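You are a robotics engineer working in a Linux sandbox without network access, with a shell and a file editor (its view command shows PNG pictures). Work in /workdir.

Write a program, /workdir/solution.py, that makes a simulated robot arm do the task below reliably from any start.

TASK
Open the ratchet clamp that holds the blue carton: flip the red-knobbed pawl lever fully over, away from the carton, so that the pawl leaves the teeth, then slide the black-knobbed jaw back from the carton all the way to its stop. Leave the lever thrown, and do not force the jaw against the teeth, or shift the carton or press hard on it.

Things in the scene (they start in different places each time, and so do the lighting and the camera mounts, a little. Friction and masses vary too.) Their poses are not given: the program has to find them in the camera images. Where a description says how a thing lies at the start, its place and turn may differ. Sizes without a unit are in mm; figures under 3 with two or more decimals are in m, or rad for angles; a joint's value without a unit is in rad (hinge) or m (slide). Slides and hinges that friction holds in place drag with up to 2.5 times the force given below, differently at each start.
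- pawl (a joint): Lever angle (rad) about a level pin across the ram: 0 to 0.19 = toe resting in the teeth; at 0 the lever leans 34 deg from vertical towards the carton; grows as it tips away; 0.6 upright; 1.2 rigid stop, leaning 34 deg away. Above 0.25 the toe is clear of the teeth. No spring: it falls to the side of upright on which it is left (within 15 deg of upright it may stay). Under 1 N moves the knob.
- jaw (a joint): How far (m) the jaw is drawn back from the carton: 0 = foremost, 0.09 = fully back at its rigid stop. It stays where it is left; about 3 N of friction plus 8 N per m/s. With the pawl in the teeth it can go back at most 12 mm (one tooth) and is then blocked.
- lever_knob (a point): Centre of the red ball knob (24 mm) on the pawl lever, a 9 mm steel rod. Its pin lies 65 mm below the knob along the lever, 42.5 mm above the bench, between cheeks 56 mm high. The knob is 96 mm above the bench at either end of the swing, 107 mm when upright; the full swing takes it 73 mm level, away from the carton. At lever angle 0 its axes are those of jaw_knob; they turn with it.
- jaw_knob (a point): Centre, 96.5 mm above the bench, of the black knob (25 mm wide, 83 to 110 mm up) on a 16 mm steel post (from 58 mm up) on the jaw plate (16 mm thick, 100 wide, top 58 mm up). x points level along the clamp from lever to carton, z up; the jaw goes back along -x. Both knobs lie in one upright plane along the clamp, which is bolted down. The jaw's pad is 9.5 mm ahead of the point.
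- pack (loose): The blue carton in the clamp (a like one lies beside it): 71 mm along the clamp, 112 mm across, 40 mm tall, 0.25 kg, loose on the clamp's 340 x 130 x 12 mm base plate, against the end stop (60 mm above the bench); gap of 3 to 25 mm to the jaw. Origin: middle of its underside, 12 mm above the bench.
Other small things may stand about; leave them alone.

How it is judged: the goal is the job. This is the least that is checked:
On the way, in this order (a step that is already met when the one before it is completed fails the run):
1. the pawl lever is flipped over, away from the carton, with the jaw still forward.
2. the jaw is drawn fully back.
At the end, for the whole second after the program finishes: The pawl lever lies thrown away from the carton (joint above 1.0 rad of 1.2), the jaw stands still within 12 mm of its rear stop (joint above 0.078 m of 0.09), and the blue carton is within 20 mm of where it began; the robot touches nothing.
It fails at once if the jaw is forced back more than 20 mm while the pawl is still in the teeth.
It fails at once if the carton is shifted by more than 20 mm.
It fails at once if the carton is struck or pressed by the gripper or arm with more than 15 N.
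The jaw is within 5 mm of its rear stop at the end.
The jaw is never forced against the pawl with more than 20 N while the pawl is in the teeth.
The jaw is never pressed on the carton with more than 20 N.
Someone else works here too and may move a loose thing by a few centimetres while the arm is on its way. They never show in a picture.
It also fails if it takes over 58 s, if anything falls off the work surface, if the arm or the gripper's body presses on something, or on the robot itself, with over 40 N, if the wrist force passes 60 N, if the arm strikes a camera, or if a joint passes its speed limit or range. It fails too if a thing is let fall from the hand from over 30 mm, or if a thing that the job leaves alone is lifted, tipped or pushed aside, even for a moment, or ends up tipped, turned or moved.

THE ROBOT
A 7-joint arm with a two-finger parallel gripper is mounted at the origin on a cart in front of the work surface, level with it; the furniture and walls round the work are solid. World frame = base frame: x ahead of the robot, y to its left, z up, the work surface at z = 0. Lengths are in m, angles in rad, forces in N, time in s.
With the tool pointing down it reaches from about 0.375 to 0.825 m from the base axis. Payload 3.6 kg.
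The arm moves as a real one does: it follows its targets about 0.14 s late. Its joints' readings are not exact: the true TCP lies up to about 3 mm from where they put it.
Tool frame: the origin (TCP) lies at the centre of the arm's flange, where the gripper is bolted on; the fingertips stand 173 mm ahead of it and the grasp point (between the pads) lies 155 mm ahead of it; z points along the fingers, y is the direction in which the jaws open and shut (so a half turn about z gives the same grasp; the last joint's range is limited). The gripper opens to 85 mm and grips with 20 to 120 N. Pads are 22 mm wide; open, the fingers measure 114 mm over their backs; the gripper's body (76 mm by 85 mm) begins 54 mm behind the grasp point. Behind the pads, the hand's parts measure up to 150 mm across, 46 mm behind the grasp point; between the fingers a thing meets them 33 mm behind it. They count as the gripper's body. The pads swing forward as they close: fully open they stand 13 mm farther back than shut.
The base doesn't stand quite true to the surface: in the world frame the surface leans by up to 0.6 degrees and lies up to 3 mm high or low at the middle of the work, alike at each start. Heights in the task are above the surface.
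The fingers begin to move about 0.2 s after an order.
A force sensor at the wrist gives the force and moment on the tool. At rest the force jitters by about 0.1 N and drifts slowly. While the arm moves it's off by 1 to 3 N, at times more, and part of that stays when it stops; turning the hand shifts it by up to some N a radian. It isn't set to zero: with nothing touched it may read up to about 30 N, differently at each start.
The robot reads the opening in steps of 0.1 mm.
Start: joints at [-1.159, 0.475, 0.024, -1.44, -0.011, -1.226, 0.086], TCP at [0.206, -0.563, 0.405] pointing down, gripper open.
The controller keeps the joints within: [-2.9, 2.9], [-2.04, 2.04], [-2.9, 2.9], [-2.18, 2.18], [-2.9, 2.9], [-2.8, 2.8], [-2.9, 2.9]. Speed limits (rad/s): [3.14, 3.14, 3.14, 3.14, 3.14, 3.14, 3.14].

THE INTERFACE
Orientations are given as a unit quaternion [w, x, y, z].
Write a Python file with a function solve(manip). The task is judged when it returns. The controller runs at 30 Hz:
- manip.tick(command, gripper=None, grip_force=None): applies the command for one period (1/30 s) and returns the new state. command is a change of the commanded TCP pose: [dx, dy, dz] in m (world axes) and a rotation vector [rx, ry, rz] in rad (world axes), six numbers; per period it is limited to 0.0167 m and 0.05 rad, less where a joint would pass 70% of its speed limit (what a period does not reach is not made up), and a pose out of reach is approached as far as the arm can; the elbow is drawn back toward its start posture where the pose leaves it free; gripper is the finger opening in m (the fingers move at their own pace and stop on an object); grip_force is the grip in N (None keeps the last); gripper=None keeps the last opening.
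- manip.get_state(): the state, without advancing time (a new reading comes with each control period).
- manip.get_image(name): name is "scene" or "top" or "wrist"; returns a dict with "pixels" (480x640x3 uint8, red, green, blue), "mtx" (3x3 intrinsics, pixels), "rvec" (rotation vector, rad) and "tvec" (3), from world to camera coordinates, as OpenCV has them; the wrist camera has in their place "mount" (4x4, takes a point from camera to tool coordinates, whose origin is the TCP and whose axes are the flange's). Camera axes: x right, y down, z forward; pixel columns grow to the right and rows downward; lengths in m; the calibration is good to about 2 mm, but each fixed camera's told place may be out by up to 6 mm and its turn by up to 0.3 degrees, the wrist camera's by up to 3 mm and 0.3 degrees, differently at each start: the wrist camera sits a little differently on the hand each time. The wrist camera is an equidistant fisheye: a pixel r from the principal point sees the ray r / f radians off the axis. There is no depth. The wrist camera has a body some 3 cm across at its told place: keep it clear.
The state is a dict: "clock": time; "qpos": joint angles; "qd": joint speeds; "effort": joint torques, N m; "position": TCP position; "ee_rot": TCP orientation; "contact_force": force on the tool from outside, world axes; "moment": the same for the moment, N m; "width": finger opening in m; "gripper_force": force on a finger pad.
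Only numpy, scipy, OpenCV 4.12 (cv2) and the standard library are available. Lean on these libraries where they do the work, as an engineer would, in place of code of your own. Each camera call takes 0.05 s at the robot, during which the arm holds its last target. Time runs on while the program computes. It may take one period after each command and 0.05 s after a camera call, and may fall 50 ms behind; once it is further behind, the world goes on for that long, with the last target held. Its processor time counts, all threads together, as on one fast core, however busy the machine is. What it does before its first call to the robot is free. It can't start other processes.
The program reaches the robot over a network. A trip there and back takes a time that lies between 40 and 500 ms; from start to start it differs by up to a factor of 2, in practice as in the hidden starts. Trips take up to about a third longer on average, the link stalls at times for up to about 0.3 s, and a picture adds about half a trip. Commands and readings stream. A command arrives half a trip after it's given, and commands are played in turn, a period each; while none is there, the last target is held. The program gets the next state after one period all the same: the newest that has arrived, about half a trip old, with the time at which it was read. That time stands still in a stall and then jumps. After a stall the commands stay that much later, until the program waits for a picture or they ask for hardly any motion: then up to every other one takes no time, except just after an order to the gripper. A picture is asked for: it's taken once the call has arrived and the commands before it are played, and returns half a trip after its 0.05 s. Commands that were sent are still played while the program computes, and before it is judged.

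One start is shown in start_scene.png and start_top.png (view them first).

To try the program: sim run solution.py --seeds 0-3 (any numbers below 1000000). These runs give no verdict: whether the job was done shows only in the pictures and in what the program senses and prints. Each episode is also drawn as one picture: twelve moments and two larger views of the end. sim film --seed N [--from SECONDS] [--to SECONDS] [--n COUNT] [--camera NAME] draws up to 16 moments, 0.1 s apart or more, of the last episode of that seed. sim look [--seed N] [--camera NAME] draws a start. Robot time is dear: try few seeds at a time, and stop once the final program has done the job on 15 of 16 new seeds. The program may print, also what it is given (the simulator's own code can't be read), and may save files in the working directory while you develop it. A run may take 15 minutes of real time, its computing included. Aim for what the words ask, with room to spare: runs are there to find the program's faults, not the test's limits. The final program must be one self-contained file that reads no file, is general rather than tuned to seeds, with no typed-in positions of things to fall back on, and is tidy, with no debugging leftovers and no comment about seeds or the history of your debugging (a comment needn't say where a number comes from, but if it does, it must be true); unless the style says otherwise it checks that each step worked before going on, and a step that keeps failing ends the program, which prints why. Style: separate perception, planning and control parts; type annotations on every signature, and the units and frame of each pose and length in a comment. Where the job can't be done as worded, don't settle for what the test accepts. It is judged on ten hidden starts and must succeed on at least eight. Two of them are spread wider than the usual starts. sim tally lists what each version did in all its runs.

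View /workdir/start_scene.png

View /workdir/start_top.png

```bash
cd /workdir; ls -la; sim --help; nproc; python3 -c "import cv2,scipy;print(cv2.__version__,scipy.__version__)"
```

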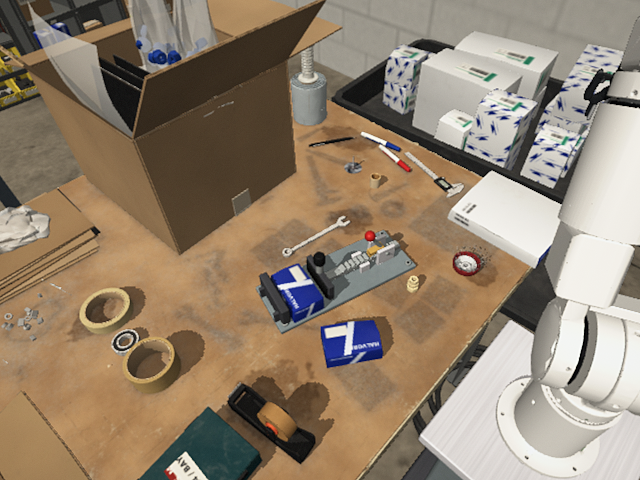

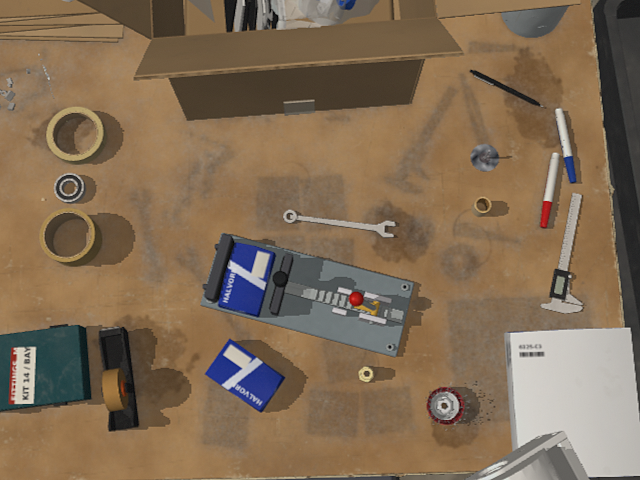

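```text
total 904
drwxr-xr-x  3 agent agent   4096 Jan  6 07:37 .
drwxr-xr-x 23 root  root    4096 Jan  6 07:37 ..
drwxr-xr-x  2 agent agent   4096 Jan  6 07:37 pics
-rw-r--r--  1 agent agent 498111 Jan  1  1970 start_scene.png
-rw-r--r--  1 agent agent 412553 Jan  1  1970 start_top.png
usage: sim [-h] {run,look,film,tally} ...

positional arguments:
  {run,look,film,tally}

options:
  -h, --help            show this help message and exit
4
4.12.0 1.16.1
```

```bash
cd /workdir; for c in run look film tally; do sim $c --help; done; ls pics; for s in 1 2 3 4 5 6; do sim look --seed $s --camera top; done; sim look --seed 1 --camera wrist; ls pics
```

```text
usage: sim run [-h] [--seeds SEEDS] [--film] program

positional arguments:
  program

options:
  -h, --help     show this help message and exit
  --seeds SEEDS
  --film
usage: sim look [-h] [--seed SEED] [--camera CAMERA]

options:
  -h, --help       show this help message and exit
  --seed SEED
  --camera CAMERA
usage: sim film [-h] [--seed SEED] [--from START] [--to STOP] [--n N]
                [--camera CAMERA]

options:
  -h, --help       show this help message and exit
  --seed SEED
  --from START
  --to STOP
  --n N
  --camera CAMERA
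usage: sim tally [-h] [program]

positional arguments:
  program

options:
  -h, --help  show this help message and exit
picture: /workdir/pics/look_1.png
picture: /workdir/pics/look_2.png
picture: /workdir/pics/look_3.png
picture: /workdir/pics/look_4.png
picture: /workdir/pics/look_5.png
picture: /workdir/pics/look_6.png
picture: /workdir/pics/look_7.png
look_1.png
look_2.png
look_3.png
look_4.png
look_5.png
look_6.png
look_7.png
```

```bash
cd /workdir; for s in 7 8 9 10 11 12; do sim look --seed $s --camera top; done; python3 -c "
import cv2,numpy as np
ims=[cv2.imread(f'pics/look_{i}.png') for i in [1,2,3,4,5,6,8,9,10,11,12,13]]
print([i.shape for i in ims])
cv2.imwrite('m.png',np.vstack([np.hstack(ims[i:i+3]) for i in range(0,12,3)]))"
```

View /workdir/m.png

View /workdir/pics/look_7.png

```text
picture: /workdir/pics/look_8.png
picture: /workdir/pics/look_9.png
picture: /workdir/pics/look_10.png
picture: /workdir/pics/look_11.png
picture: /workdir/pics/look_12.png
picture: /workdir/pics/look_13.png
[(480, 640, 3), (480, 640, 3), (480, 640, 3), (480, 640, 3), (480, 640, 3), (480, 640, 3), (480, 640, 3), (480, 640, 3), (480, 640, 3), (480, 640, 3), (480, 640, 3), (480, 640, 3)]
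```

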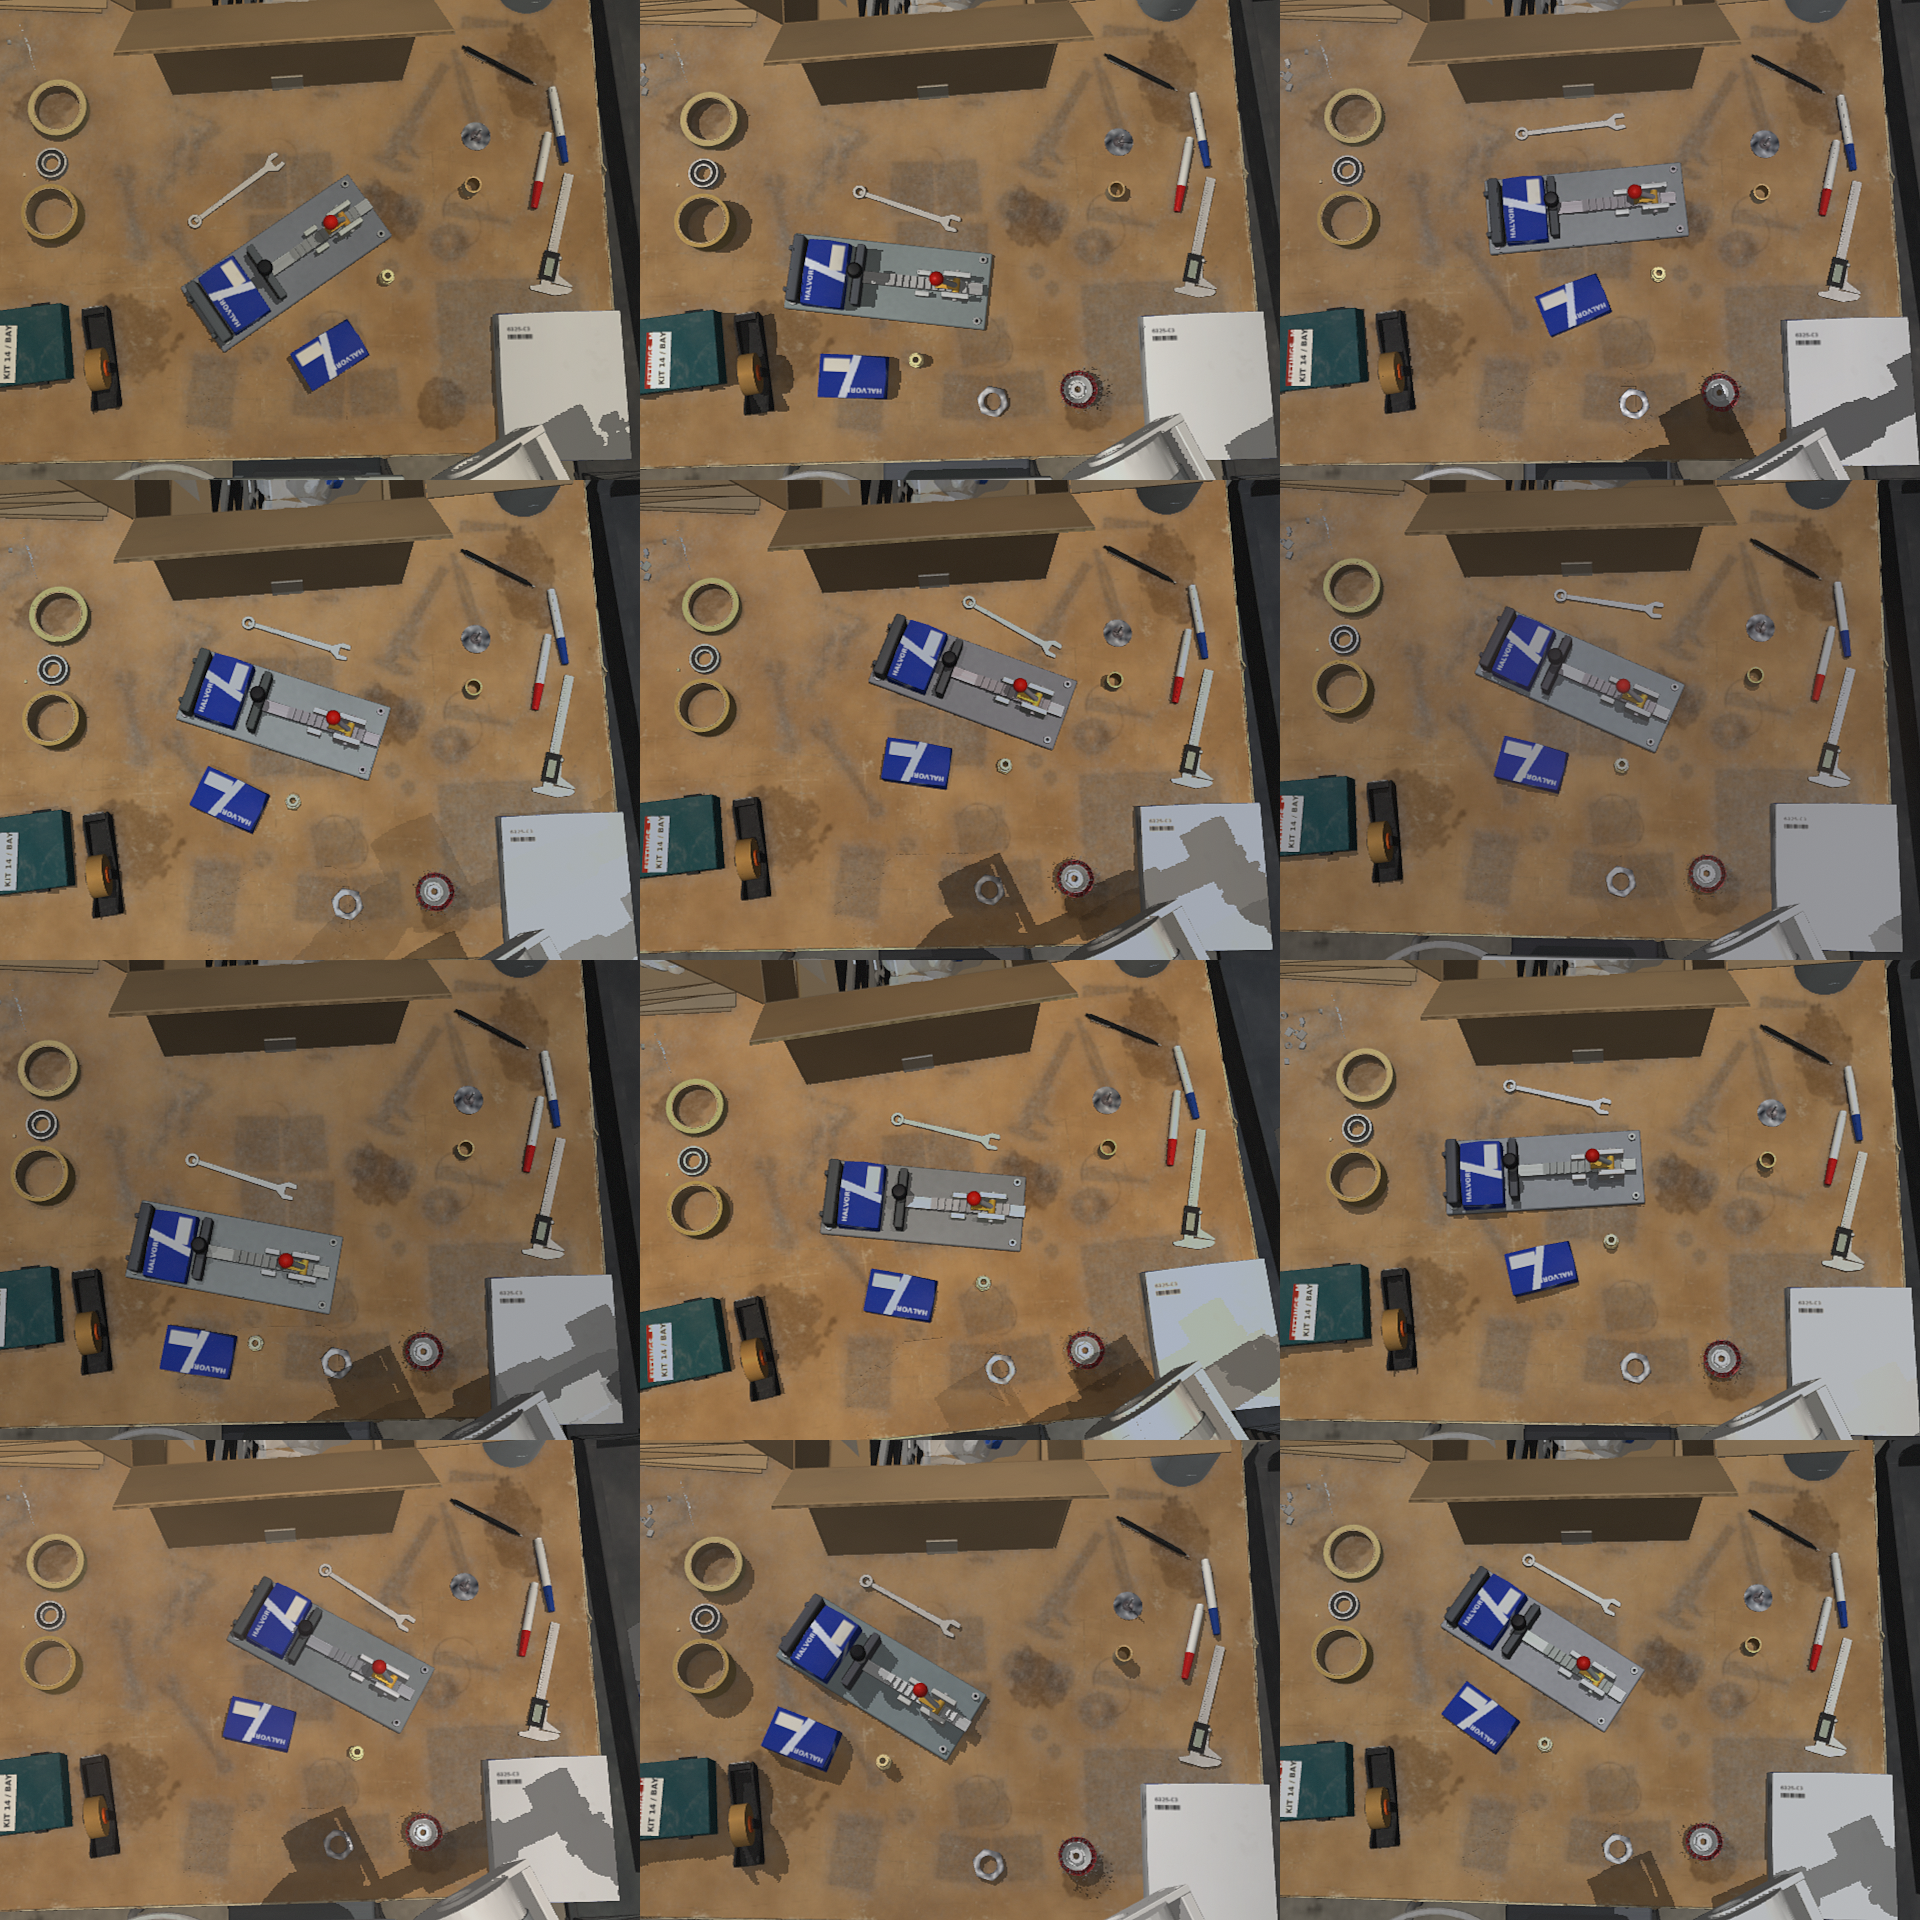

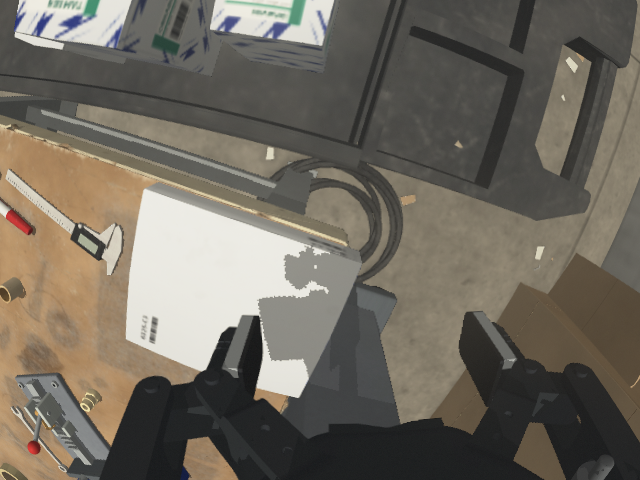

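```bash
cd /workdir; mkdir -p d; cat > probe.py <<'E'
import numpy as np, pickle, cv2, time
def solve(manip):
    s=manip.get_state(); print(s)
    out={}
    for n in ("top","scene","wrist"):
        im=manip.get_image(n); out[n]=im
        print(n,{k:np.round(v,4).tolist() for k,v in im.items() if k!="pixels"}, manip.get_state()["clock"])
        if n!="wrist":
            R=cv2.Rodrigues(np.array(im["rvec"],float))[0]; print("at",-R.T@np.ravel(im["tvec"]))
    for i in range(10):
        print(manip.tick([0]*6)["clock"])
    pickle.dump((s,out),open(f"/workdir/d/p_{s['qpos'][0]:.3f}_{out['top']['tvec'][0]:.5f}.pkl","wb"))
E
sim run probe.py --seeds 1; ls d
```

```text
seed 1: ran (2.36 s)
  peaks (forces smoothed over 0.04 s; joint_speed as a share of its limit): {'wrist_N': 0.21, 'joint_speed': 0.0}
  printed:
    {'clock': 0.0, 'qpos': array([-1.15569323,  0.47554748,  0.02638208, -1.44041791, -0.00818662,
           -1.22444799,  0.08601473]), 'qd': array([-1.86587501e-03, -2.42922843e-04,  7.54137415e-04,  1.51190962e-03,
           -6.13439194e-05,  3.31085852e-04,  6.18486277e-04]), 'effort': array([-2.59636849e-01, -4.82110761e+01, -2.44562940e+00,  1.90098013e+01,
           -1.20778116e+00,  8.57586251e-02,  2.12133179e-02]), 'position': array([ 0.20995368, -0.5623715 ,  0.4042871 ]), 'ee_rot': array([-0.00156047,  0.82105335, -0.57084688,  0.0016725 ]), 'contact_force': array([  1.78495773, -11.17748174,  -5.09632517]), 'moment': array([ 0.02987835, -0.0088071 ,  0.01986143]), 'gripper_force': 0.0, 'width': 0.085455}
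    top {'mtx': [[829.9127, 0.0, 313.9445], [0.0, 829.9127, 242.2453], [0.0, 0.0, 1.0]], 'rvec': [2.1136, -2.1543, 0.1815], 'tvec': [-0.0046, 0.5217, 1.3055]} 0.1583
    at [ 0.29532457 -0.0107165   1.3744668 ]
    scene {'mtx': [[436.1556, 0.0, 329.0659], [0.0, 436.1556, 238.8846], [0.0, 0.0, 1.0]], 'rvec': [1.0244, -2.4805, 0.964], 'tvec': [0.3968, 0.3414, 0.7144]} 0.3833
    at [0.10823903 0.44042785 0.76065169]
    wrist {'mtx': [[371.6483, 0.0, 323.8968], [0.0, 371.6483, 239.1826], [0.0, 0.0, 1.0]], 'mount': [[0.0002, -0.9444, -0.3288, 0.0847], [1.0, 0.0003, -0.0003, -0.0183], [0.0004, -0.3288, 0.9444, 0.0304], [0.0, 0.0, 0.0, 1.0]]} 0.6
    0.6417
    0.65
    0.6833
    0.7417
    0.775
    0.8
    0.8417
    0.875
    0.9083
    0.9417
seed 1 drawn, picture: /workdir/pics/film_1_1.png
1 run
p_-1.156_-0.00462.pkl
```

```bash
cd /workdir; python3 -c "
import pickle,glob,cv2,numpy as np
s,o=pickle.load(open(glob.glob('d/p_*')[0],'rb'))
a=o['top']['pixels'][...,::-1];b=o['scene']['pixels'][...,::-1]
cv2.imwrite('m.png',np.vstack([np.hstack([a,b]),np.hstack([cv2.resize(a[150:360,150:430],(640,480),interpolation=cv2.INTER_CUBIC),cv2.resize(b[180:360,200:440],(640,480),interpolation=cv2.INTER_CUBIC)])]))
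"
```

View /workdir/m.png

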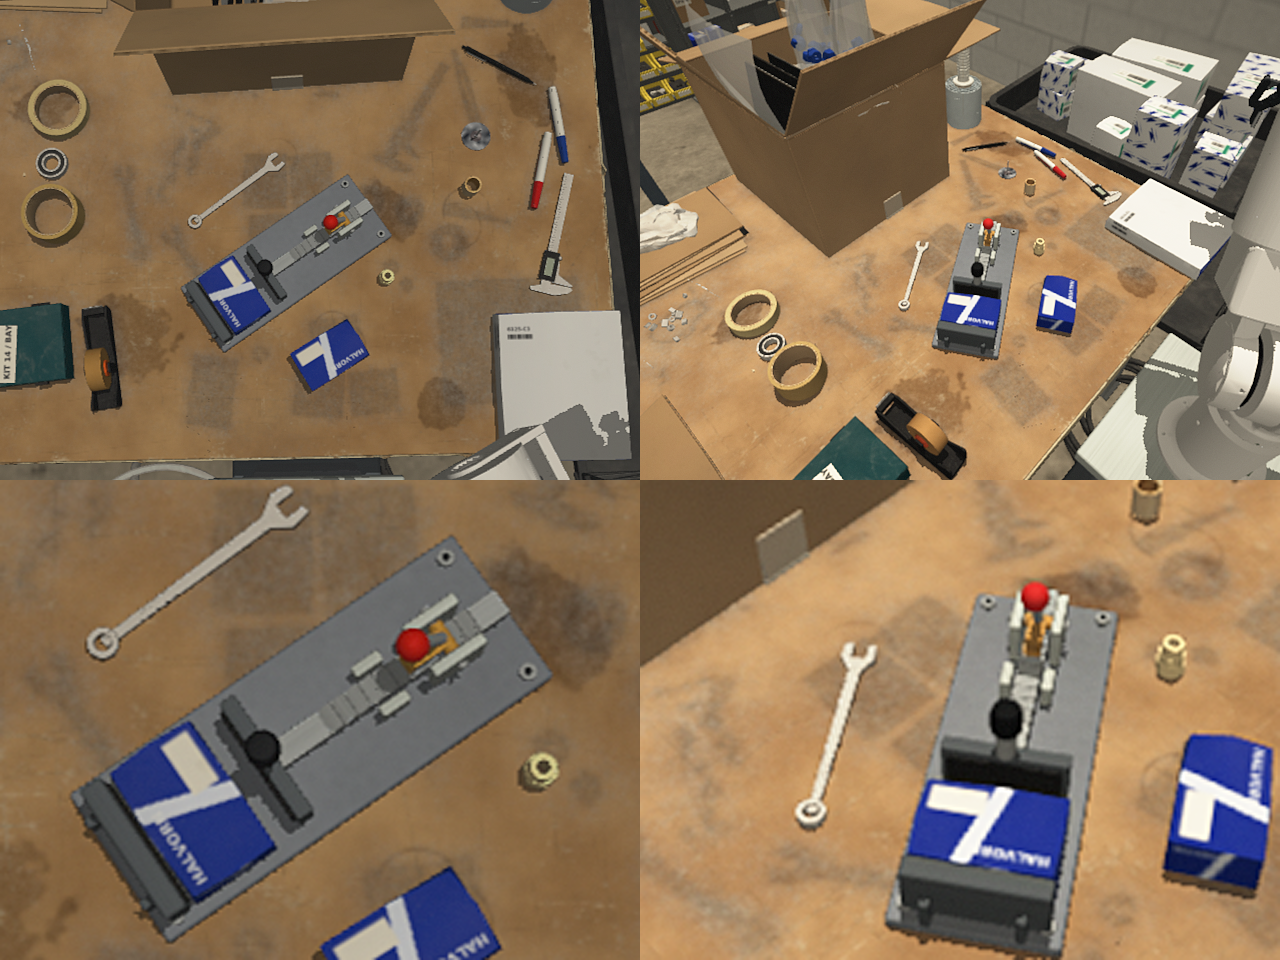

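```bash
cd /workdir; python3 -c "
import pickle,glob,cv2,numpy as np
s,o=pickle.load(open(glob.glob('d/p_*')[0],'rb'))
P={n:np.array(o[n]['mtx'])@np.c_[cv2.Rodrigues(np.array(o[n]['rvec'],float))[0],o[n]['tvec']] for n in ('top','scene')}
for a,b in [((113,55),(165,72)),((453,30),(343,0)),((173,95),(190,255)),((331,222),(348,223.5)),((264.5,267.5),(337,269.5))]:
    X=cv2.triangulatePoints(P['top'],P['scene'],np.array(a,float),np.array(b,float)).ravel();print(X[:3]/X[3])
print(o['top']['pixels'][218:227,327:336][4], o['top']['pixels'][267,255:275])
"
```

```text
[0.66327781 0.20768803 0.488178  ]
[ 0.69361452 -0.17750719  0.47419413]
[0.78282039 0.21976568 0.02563045]
[ 0.54289188 -0.04126552  0.10613308]
[0.47353987 0.06294076 0.10473639]
[[159  26  14]
 [167  27  20]
 [176  35  27]
 [181  35  25]
 [183  34  25]
 [178  30  23]
 [174  28  22]
 [169  28  18]
 [161  23  16]] [[ 59  60  61]
 [ 37  38  39]
 [ 19  18  17]
 [ 26  24  26]
 [ 32  31  32]
 [ 31  32  33]
 [ 31  32  31]
 [ 33  34  33]
 [ 33  33  34]
 [ 36  34  35]
 [ 34  34  34]
 [ 34  33  34]
 [ 36  36  36]
 [ 38  36  36]
 [ 35  35  36]
 [ 28  28  28]
 [ 10  12  14]
 [ 58  57  56]
 [122 122 117]
 [142 142 137]]
```

```bash
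cd /workdir; cat > part1.py <<'E'
from __future__ import annotations
from dataclasses import dataclass
from typing import Any
import cv2
import numpy as np
from scipy.spatial.transform import Rotation
UP=np.array([0,0,1.])
class Fixed:
    def __init__(s,im):
        s.px=np.asarray(im["pixels"]); s.K=np.array(im["mtx"],float); s.r=np.array(im["rvec"],float); s.t=np.array(im["tvec"],float).ravel()
        s.R=cv2.Rodrigues(s.r)[0]; s.c=-s.R.T@s.t
    def project(s,P):
        q=(P@s.R.T+s.t)@s.K.T; return q[...,:2]/q[...,2:]
    def onplane(s,uv,z):
        d=s.R.T@np.linalg.solve(s.K,[uv[0],uv[1],1]); return s.c+d*(z-s.c[2])/d[2]
def coarse(v):
    f=v.px.astype(np.float32); r,g,b=f[...,0],f[...,1],f[...,2]
    red=((r-np.maximum(g,b))>0.5*r)&(r>50)
    blue=((b-np.maximum(r,g))>0.3*b)&(b>40)
    val=f.max(2)
    n,lab,st,cen=cv2.connectedComponentsWithStats(red.astype(np.uint8))
    best=None
    for i in range(1,n):
        p=v.onplane(cen[i],0.099); rad=0.012*v.K[0,0]/np.linalg.norm(p-v.c)
        if not 0.6<st[i,4]/(np.pi*rad*rad)<1.4 or max(st[i,2],st[i,3])>2.6*rad: continue
        k=int(2*rad)|1; yy,xx=np.mgrid[-k:k+1,-k:k+1]; ker=(np.hypot(xx,yy)<rad).astype(np.float32)
        dark=cv2.filter2D(val,-1,ker/ker.sum())
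        th,d=np.meshgrid(np.radians(np.arange(0,360,.5)),np.arange(.09,.15,.001))
        a=np.stack([np.cos(th),np.sin(th),0*th],-1); P=p+a*d[...,None]
        uv=v.project(P).astype(np.float32); D=cv2.remap(dark,uv,None,cv2.INTER_LINEAR,borderValue=255)
        Q=P+a*.06; Q[...,2]=.052
        B=cv2.remap(cv2.blur(blue.astype(np.float32),(25,25)),v.project(Q).astype(np.float32),None,cv2.INTER_LINEAR)
        D[B<.25]=255; j=np.unravel_index(D.argmin(),D.shape)
        if best is None or D[j]<best[0]: best=(D[j],p,P[j])
    return best
E
cat part1.py > probe2.py; cat >> probe2.py <<'E'
import pickle
def solve(manip):
    log=[];ims=[]
    def tick(c,**k):
        s=manip.tick(c,**k); log.append(s); return s
    top=manip.get_image("top"); v=Fixed(top); sc,ball,knob=coarse(v); print(sc,ball,knob,np.linalg.norm(ball-knob))
    a=knob-ball;a[2]=0;a/=np.linalg.norm(a); n=np.cross(a,UP); n*=np.sign(n@ball)
    mid=(ball+knob)/2
    t=np.clip((max(np.hypot(*ball[:2]),np.hypot(*knob[:2]))-.48)/.3,0,.43)
    z=-UP*np.cos(t)+n*np.sin(t); x=n*np.cos(t)+UP*np.sin(t); R=Rotation.from_matrix(np.c_[x,np.cross(z,x),z])
    def go(p,R,T):
        s=manip.get_state(); dp=p-s["position"]; dr=(R*Rotation.from_quat(s["ee_rot"],scalar_first=True).inv()).as_rotvec()
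        u=np.linspace(0,1,int(T*30)+1); u=u**3*(10-15*u+6*u*u)
        for du in np.diff(u): tick(np.r_[dp,dr]*du,gripper=.056)
        for i in range(20): s=tick([0]*6)
        print("err",p-s["position"],s["qpos"],s["contact_force"],s["width"])
    h=mid-z*(.155+.07)
    go(h+UP*.05,R,3.5); go(h,R,1)
    for k in range(2):
        ims.append((manip.get_image("wrist"),manip.get_state()))
        if k==0: sc=manip.get_image("scene"); go(h-a*.06,R,1)
    pickle.dump((top,sc,ims,log,ball,knob),open(f"/workdir/d/h_{top['tvec'][0]:.5f}.pkl","wb"))
E
sim run probe2.py --seeds 5-7; python3 -c "
import pickle,glob,cv2,numpy as np
rows=[]
for f in sorted(glob.glob('d/h_*')):
    top,sc,ims,log,b,k=pickle.load(open(f,'rb'))
    rows.append(np.hstack([sc['pixels'],ims[0][0]['pixels'],ims[1][0]['pixels']])[...,::-1])
cv2.imwrite('m.png',np.vstack(rows))"
```

View /workdir/m.png

```text
seed 5: ran (10.01 s)
  peaks (forces smoothed over 0.04 s; joint_speed as a share of its limit): {'wrist_N': 1.3, 'joint_speed': 0.22}
  printed:
    30.234463 [ 0.59563028 -0.12066395  0.099     ] [ 0.64034343 -0.00715301  0.099     ] 0.12200000000000005
    err [ 0.00387878  0.00125467 -0.00033776] [ 0.04870694  0.30073039  0.02746148 -1.94041312 -0.38158711 -0.5438363
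      0.74759705] [  0.46582353 -14.3569649   -3.66625602] 0.056025
    err [ 1.05167150e-03 -1.31287474e-05  8.53108419e-04] [ 0.17214207  0.40531883 -0.12661315 -1.9636344  -0.33135729 -0.40608036
      0.72152865] [  0.78274112 -14.62371447  -3.61837238] 0.056025
    err [ 0.00101243 -0.00014425 -0.00088343] [ 0.08489743  0.38140306 -0.16007382 -1.98687906 -0.20084715 -0.3739755
      0.49617267] [  0.64307769 -14.34491146  -3.83990308] 0.056025
seed 6: ran (9.86 s)
  peaks (forces smoothed over 0.04 s; joint_speed as a share of its limit): {'wrist_N': 2.69, 'joint_speed': 0.23}
  printed:
    44.59954 [ 0.58424833 -0.06466748  0.099     ] [0.62845191 0.04474021 0.099     ] 0.11800000000000002
    err [ 0.00390175  0.0012514  -0.00034291] [ 0.13845447  0.27984214  0.05941286 -1.97940594 -0.47460418 -0.57029839
      0.94516969] [-7.62361232 15.39398164  1.18110653] 0.056025
    err [0.00114453 0.00013862 0.00093296] [ 0.28814605  0.39042989 -0.1266573  -2.00087005 -0.44072702 -0.42404071
      0.93698588] [-7.64707182 15.5776719   1.00450928] 0.056025
    err [ 0.00090013  0.00016982 -0.00075533] [ 0.24401311  0.36580243 -0.20557195 -2.03485598 -0.30308744 -0.37262448
      0.71274662] [-7.66315554 15.63005675  1.0125037 ] 0.056025
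seed 7: ran (9.86 s)
  peaks (forces smoothed over 0.04 s; joint_speed as a share of its limit): {'wrist_N': 2.95, 'joint_speed': 0.2}
  printed:
    31.125423 [0.4333962  0.01370492 0.099     ] [0.45649141 0.14468435 0.099     ] 0.133
    err [ 0.00387264  0.00124933 -0.0003427 ] [ 0.06505257  0.18749271  0.25043597 -1.94246047 -0.05874596 -1.02123938
      0.52229152] [  1.86944636 -10.55570422   1.12104691] 0.056025
    err [0.00124119 0.00020901 0.00093975] [ 0.20336236  0.27864919  0.09045964 -1.9766649  -0.03145441 -0.89083475
      0.4849975 ] [  2.22644208 -10.3149885    1.36723326] 0.056025
    err [ 0.0010708  -0.00046829 -0.00031646] [ 0.17515136  0.26657799 -0.02670515 -1.9949894   0.00922954 -0.88057244
      0.31688897] [  2.05882983 -10.4913739    1.04214207] 0.056025
seed 5 drawn, picture: /workdir/pics/film_4_5.png
seed 6 drawn, picture: /workdir/pics/film_4_6.png
seed 7 drawn, picture: /workdir/pics/film_4_7.png
3 run
```

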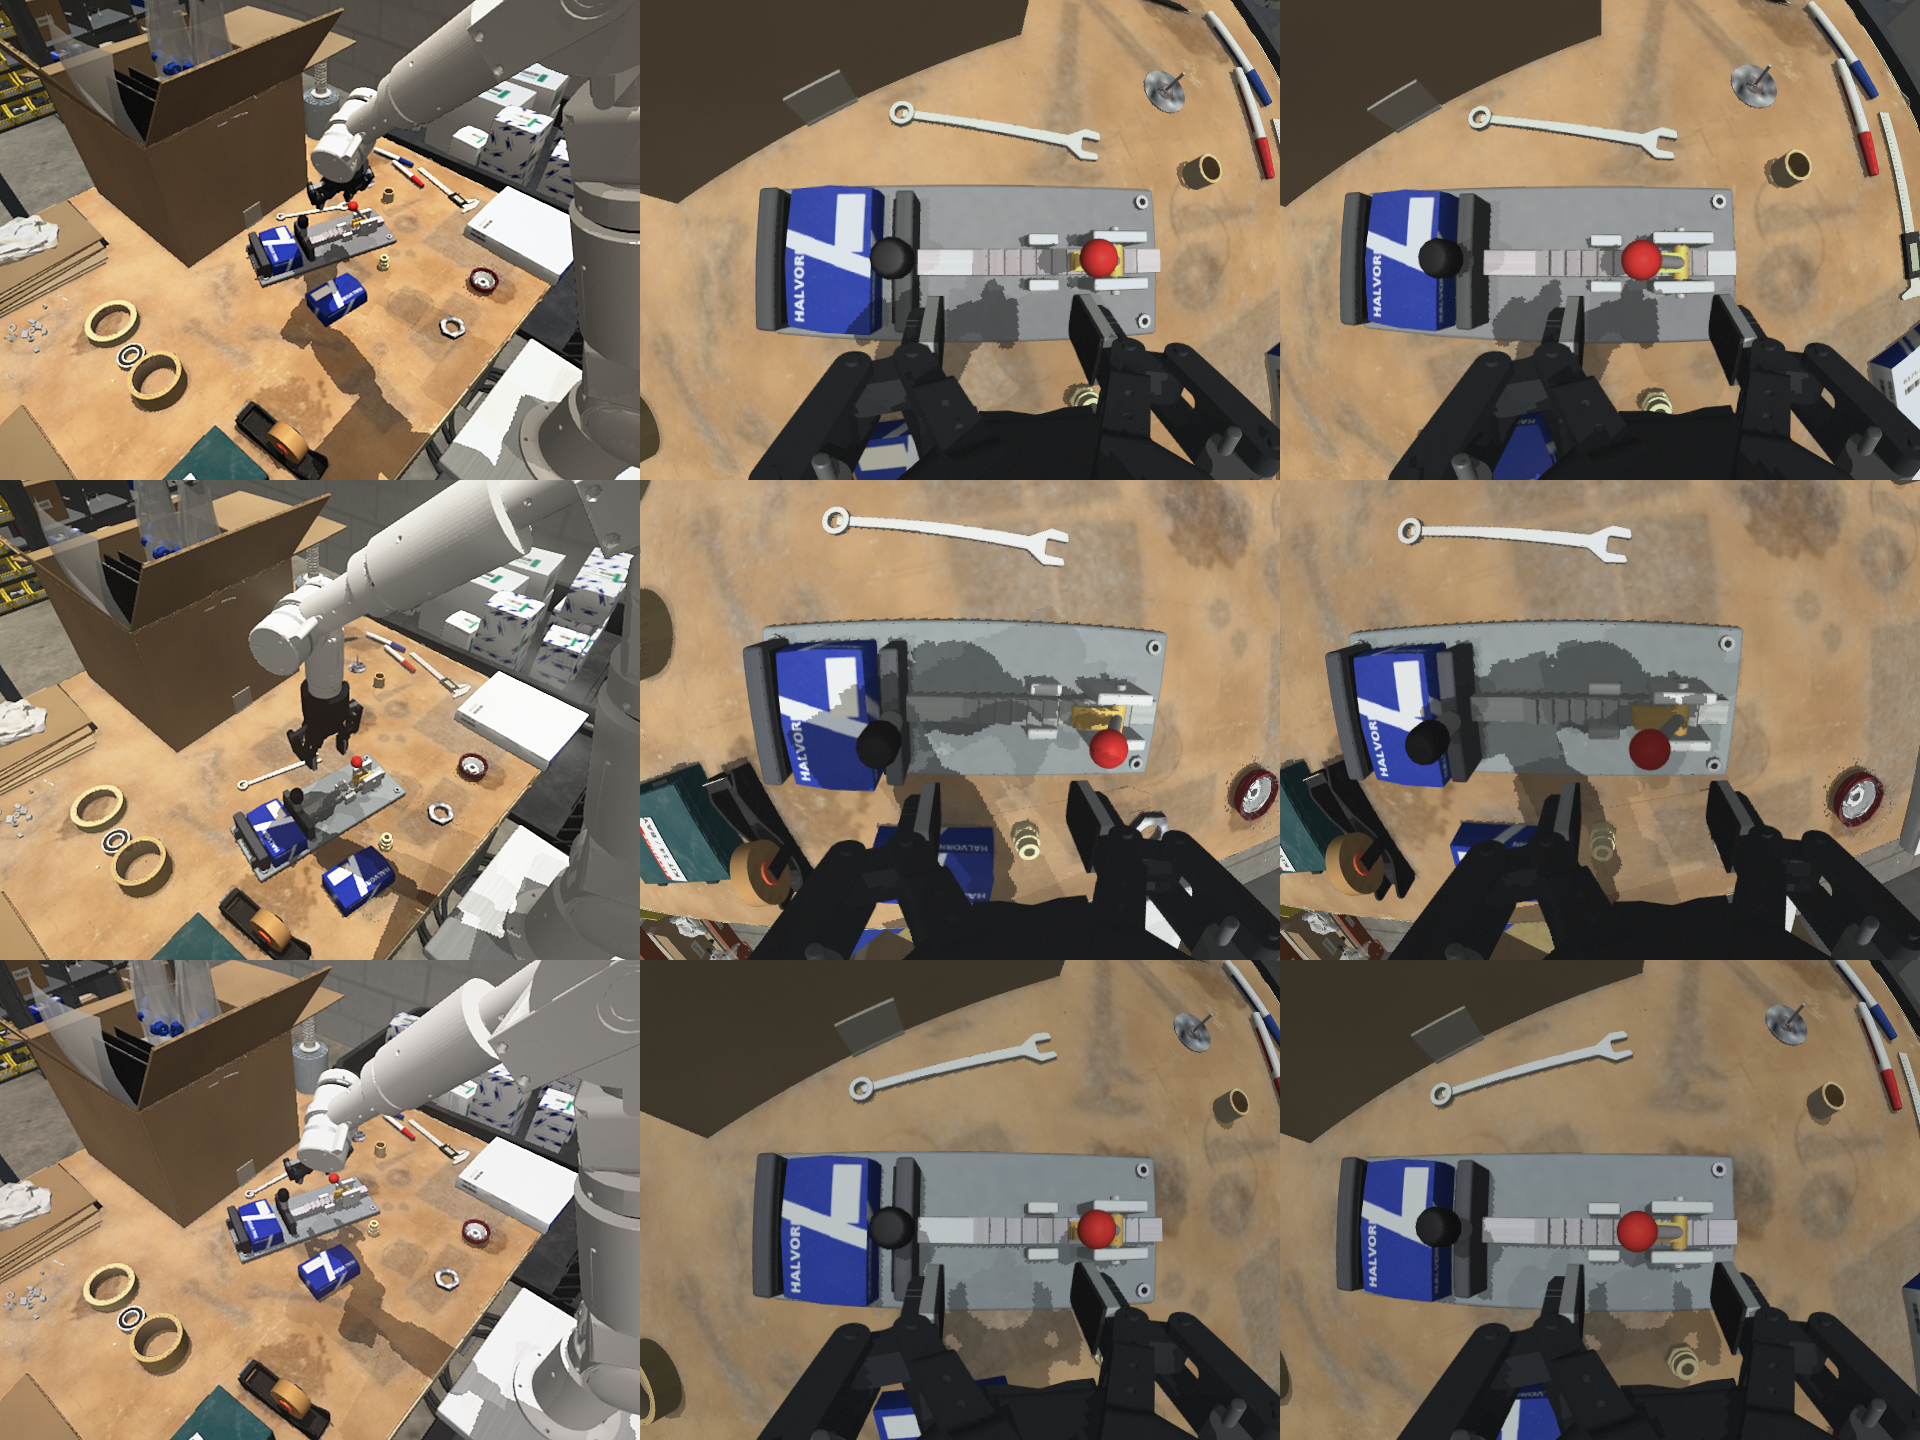

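```bash
cd /workdir; cat > an.py <<'E'
import pickle,glob,cv2,numpy as np
from scipy.spatial.transform import Rotation as Ro
from scipy.optimize import least_squares
np.set_printoptions(precision=4,suppress=True,linewidth=200)
S=[]
crops=[]
for f in sorted(glob.glob('d/h_*')):
    top,sc,ims,log,b,k=pickle.load(open(f,'rb')); S+=log[::5]
    for im,s in ims: crops.append(cv2.resize(im['pixels'][215:315,(200 if len(crops)%2==0 else 110):][:,:100],(400,400),interpolation=cv2.INTER_CUBIC))
for s in log[:6]+log[-56::2]: print(s['clock'],s['position'],s['contact_force'],np.abs(s['qd']).max().round(4))
c=np.hstack(crops[:3]),np.hstack(crops[3:]); cv2.imwrite('m.png',np.clip(np.vstack(c)[...,::-1]*2.,0,255))
def fk(q,L):
    R=np.eye(3);p=np.zeros(3)
    for qi,ax,l in zip(q,['z','y','z','-y','z','-y','z'],[L[0],0,L[1],0,L[2],0,L[3]]):
        R=R@Ro.from_euler(ax[-1],qi*(-1 if ax[0]=='-' else 1)).as_matrix(); p=p+R[:,2]*l
    return p
r=least_squares(lambda L:np.concatenate([fk(s['qpos'],L)-s['position'] for s in S]),[.3,.4,.4,.1]);print(r.x,np.abs(r.fun).max())
E
python3 an.py
```

View /workdir/m.png

```text
0.175 [ 0.2101 -0.5623  0.4043] [-6.1575 15.5324  1.8861] 0.0024
0.2333 [ 0.21   -0.5624  0.4043] [-6.4071 15.5647  1.914 ] 0.0014
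0.2667 [ 0.2101 -0.5624  0.4043] [-6.2521 15.8873  1.8766] 0.0017
0.3 [ 0.2101 -0.5623  0.4043] [-6.2991 15.3243  1.7887] 0.0012
0.3333 [ 0.21   -0.5624  0.4044] [-6.286  15.5265  1.8684] 0.0017
0.3667 [ 0.2101 -0.5624  0.4043] [-6.1189 15.8329  1.8662] 0.0016
5.8333 [0.5186 0.0251 0.303 ] [-7.9679 15.405   1.1016] 0.0709
5.9 [0.5182 0.025  0.3026] [-7.6265 15.6511  0.9343] 0.0701
5.9667 [0.5181 0.025  0.3024] [-7.7438 15.4923  0.9277] 0.0677
6.6333 [0.5194 0.0253 0.3035] [-7.512  15.508   0.9657] 0.0023
6.7083 [0.5194 0.0253 0.3035] [-7.8602 15.5193  1.2543] 0.0011
6.775 [0.5194 0.0253 0.3035] [-7.5718 15.6982  0.9786] 0.0067
6.8417 [0.5194 0.0252 0.3035] [-7.6754 15.5536  1.0009] 0.0324
6.9083 [0.5193 0.025  0.3035] [-7.7843 15.4223  0.8943] 0.0536
6.975 [0.519  0.0242 0.3036] [-7.8778 15.7762  1.4044] 0.0865
7.0333 [0.5189 0.023  0.3036] [-8.1319 15.6613  0.9999] 0.1204
7.1 [0.5188 0.0211 0.3037] [-7.5439 16.2856  1.7659] 0.1654
7.1583 [0.5174 0.0176 0.3028] [-7.2727 15.6849  0.986 ] 0.2008
7.2333 [0.5146 0.0113 0.3024] [-7.8372 15.7183  0.71  ] 0.2418
7.3 [0.5118 0.0047 0.3025] [-7.68   15.8475  2.2113] 0.2686
7.3667 [ 0.5088 -0.0023  0.3028] [-7.8178 15.4853  1.7244] 0.2781
7.4167 [ 0.5067 -0.0075  0.303 ] [-7.6188 16.2283  1.6571] 0.2767
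7.4833 [ 0.504  -0.0142  0.3032] [-7.2407 14.4357  0.8808] 0.2605
7.5667 [ 0.5011 -0.0218  0.3034] [-8.1952 14.6449  0.8658] 0.2142
7.6333 [ 0.4993 -0.0275  0.3035] [-7.4641 15.4425  0.7155] 0.1722
7.7 [ 0.4978 -0.0317  0.3036] [-8.2341 14.1515  1.6082] 0.1318
7.75 [ 0.4975 -0.032   0.3036] [-7.5176 15.7667  1.1768] 0.0977
7.8417 [ 0.497  -0.0325  0.3036] [-7.8237 15.7462  1.1295] 0.0641
7.9 [ 0.4966 -0.0327  0.3037] [-7.755  15.3347  1.274 ] 0.0558
7.975 [ 0.4962 -0.0322  0.3038] [-7.8946 15.5031  1.1829] 0.0552
8.0417 [ 0.4958 -0.0317  0.3038] [-7.6237 15.418   1.2071] 0.0541
8.1083 [ 0.4954 -0.0314  0.3039] [-7.828  15.5931  1.3909] 0.0536
8.175 [ 0.4955 -0.0311  0.3042] [-7.759  15.3726  1.4418] 0.0508
8.2333 [ 0.4958 -0.0308  0.3043] [-7.6482 15.3026  1.0922] 0.0508
[0.3795 0.4504 0.4023 0.2318] 0.05012722983867787
[ WARN:0@0.472] global loadsave.cpp:1063 imwrite_ Unsupported depth image for selected encoder is fallbacked to CV_8U.
```

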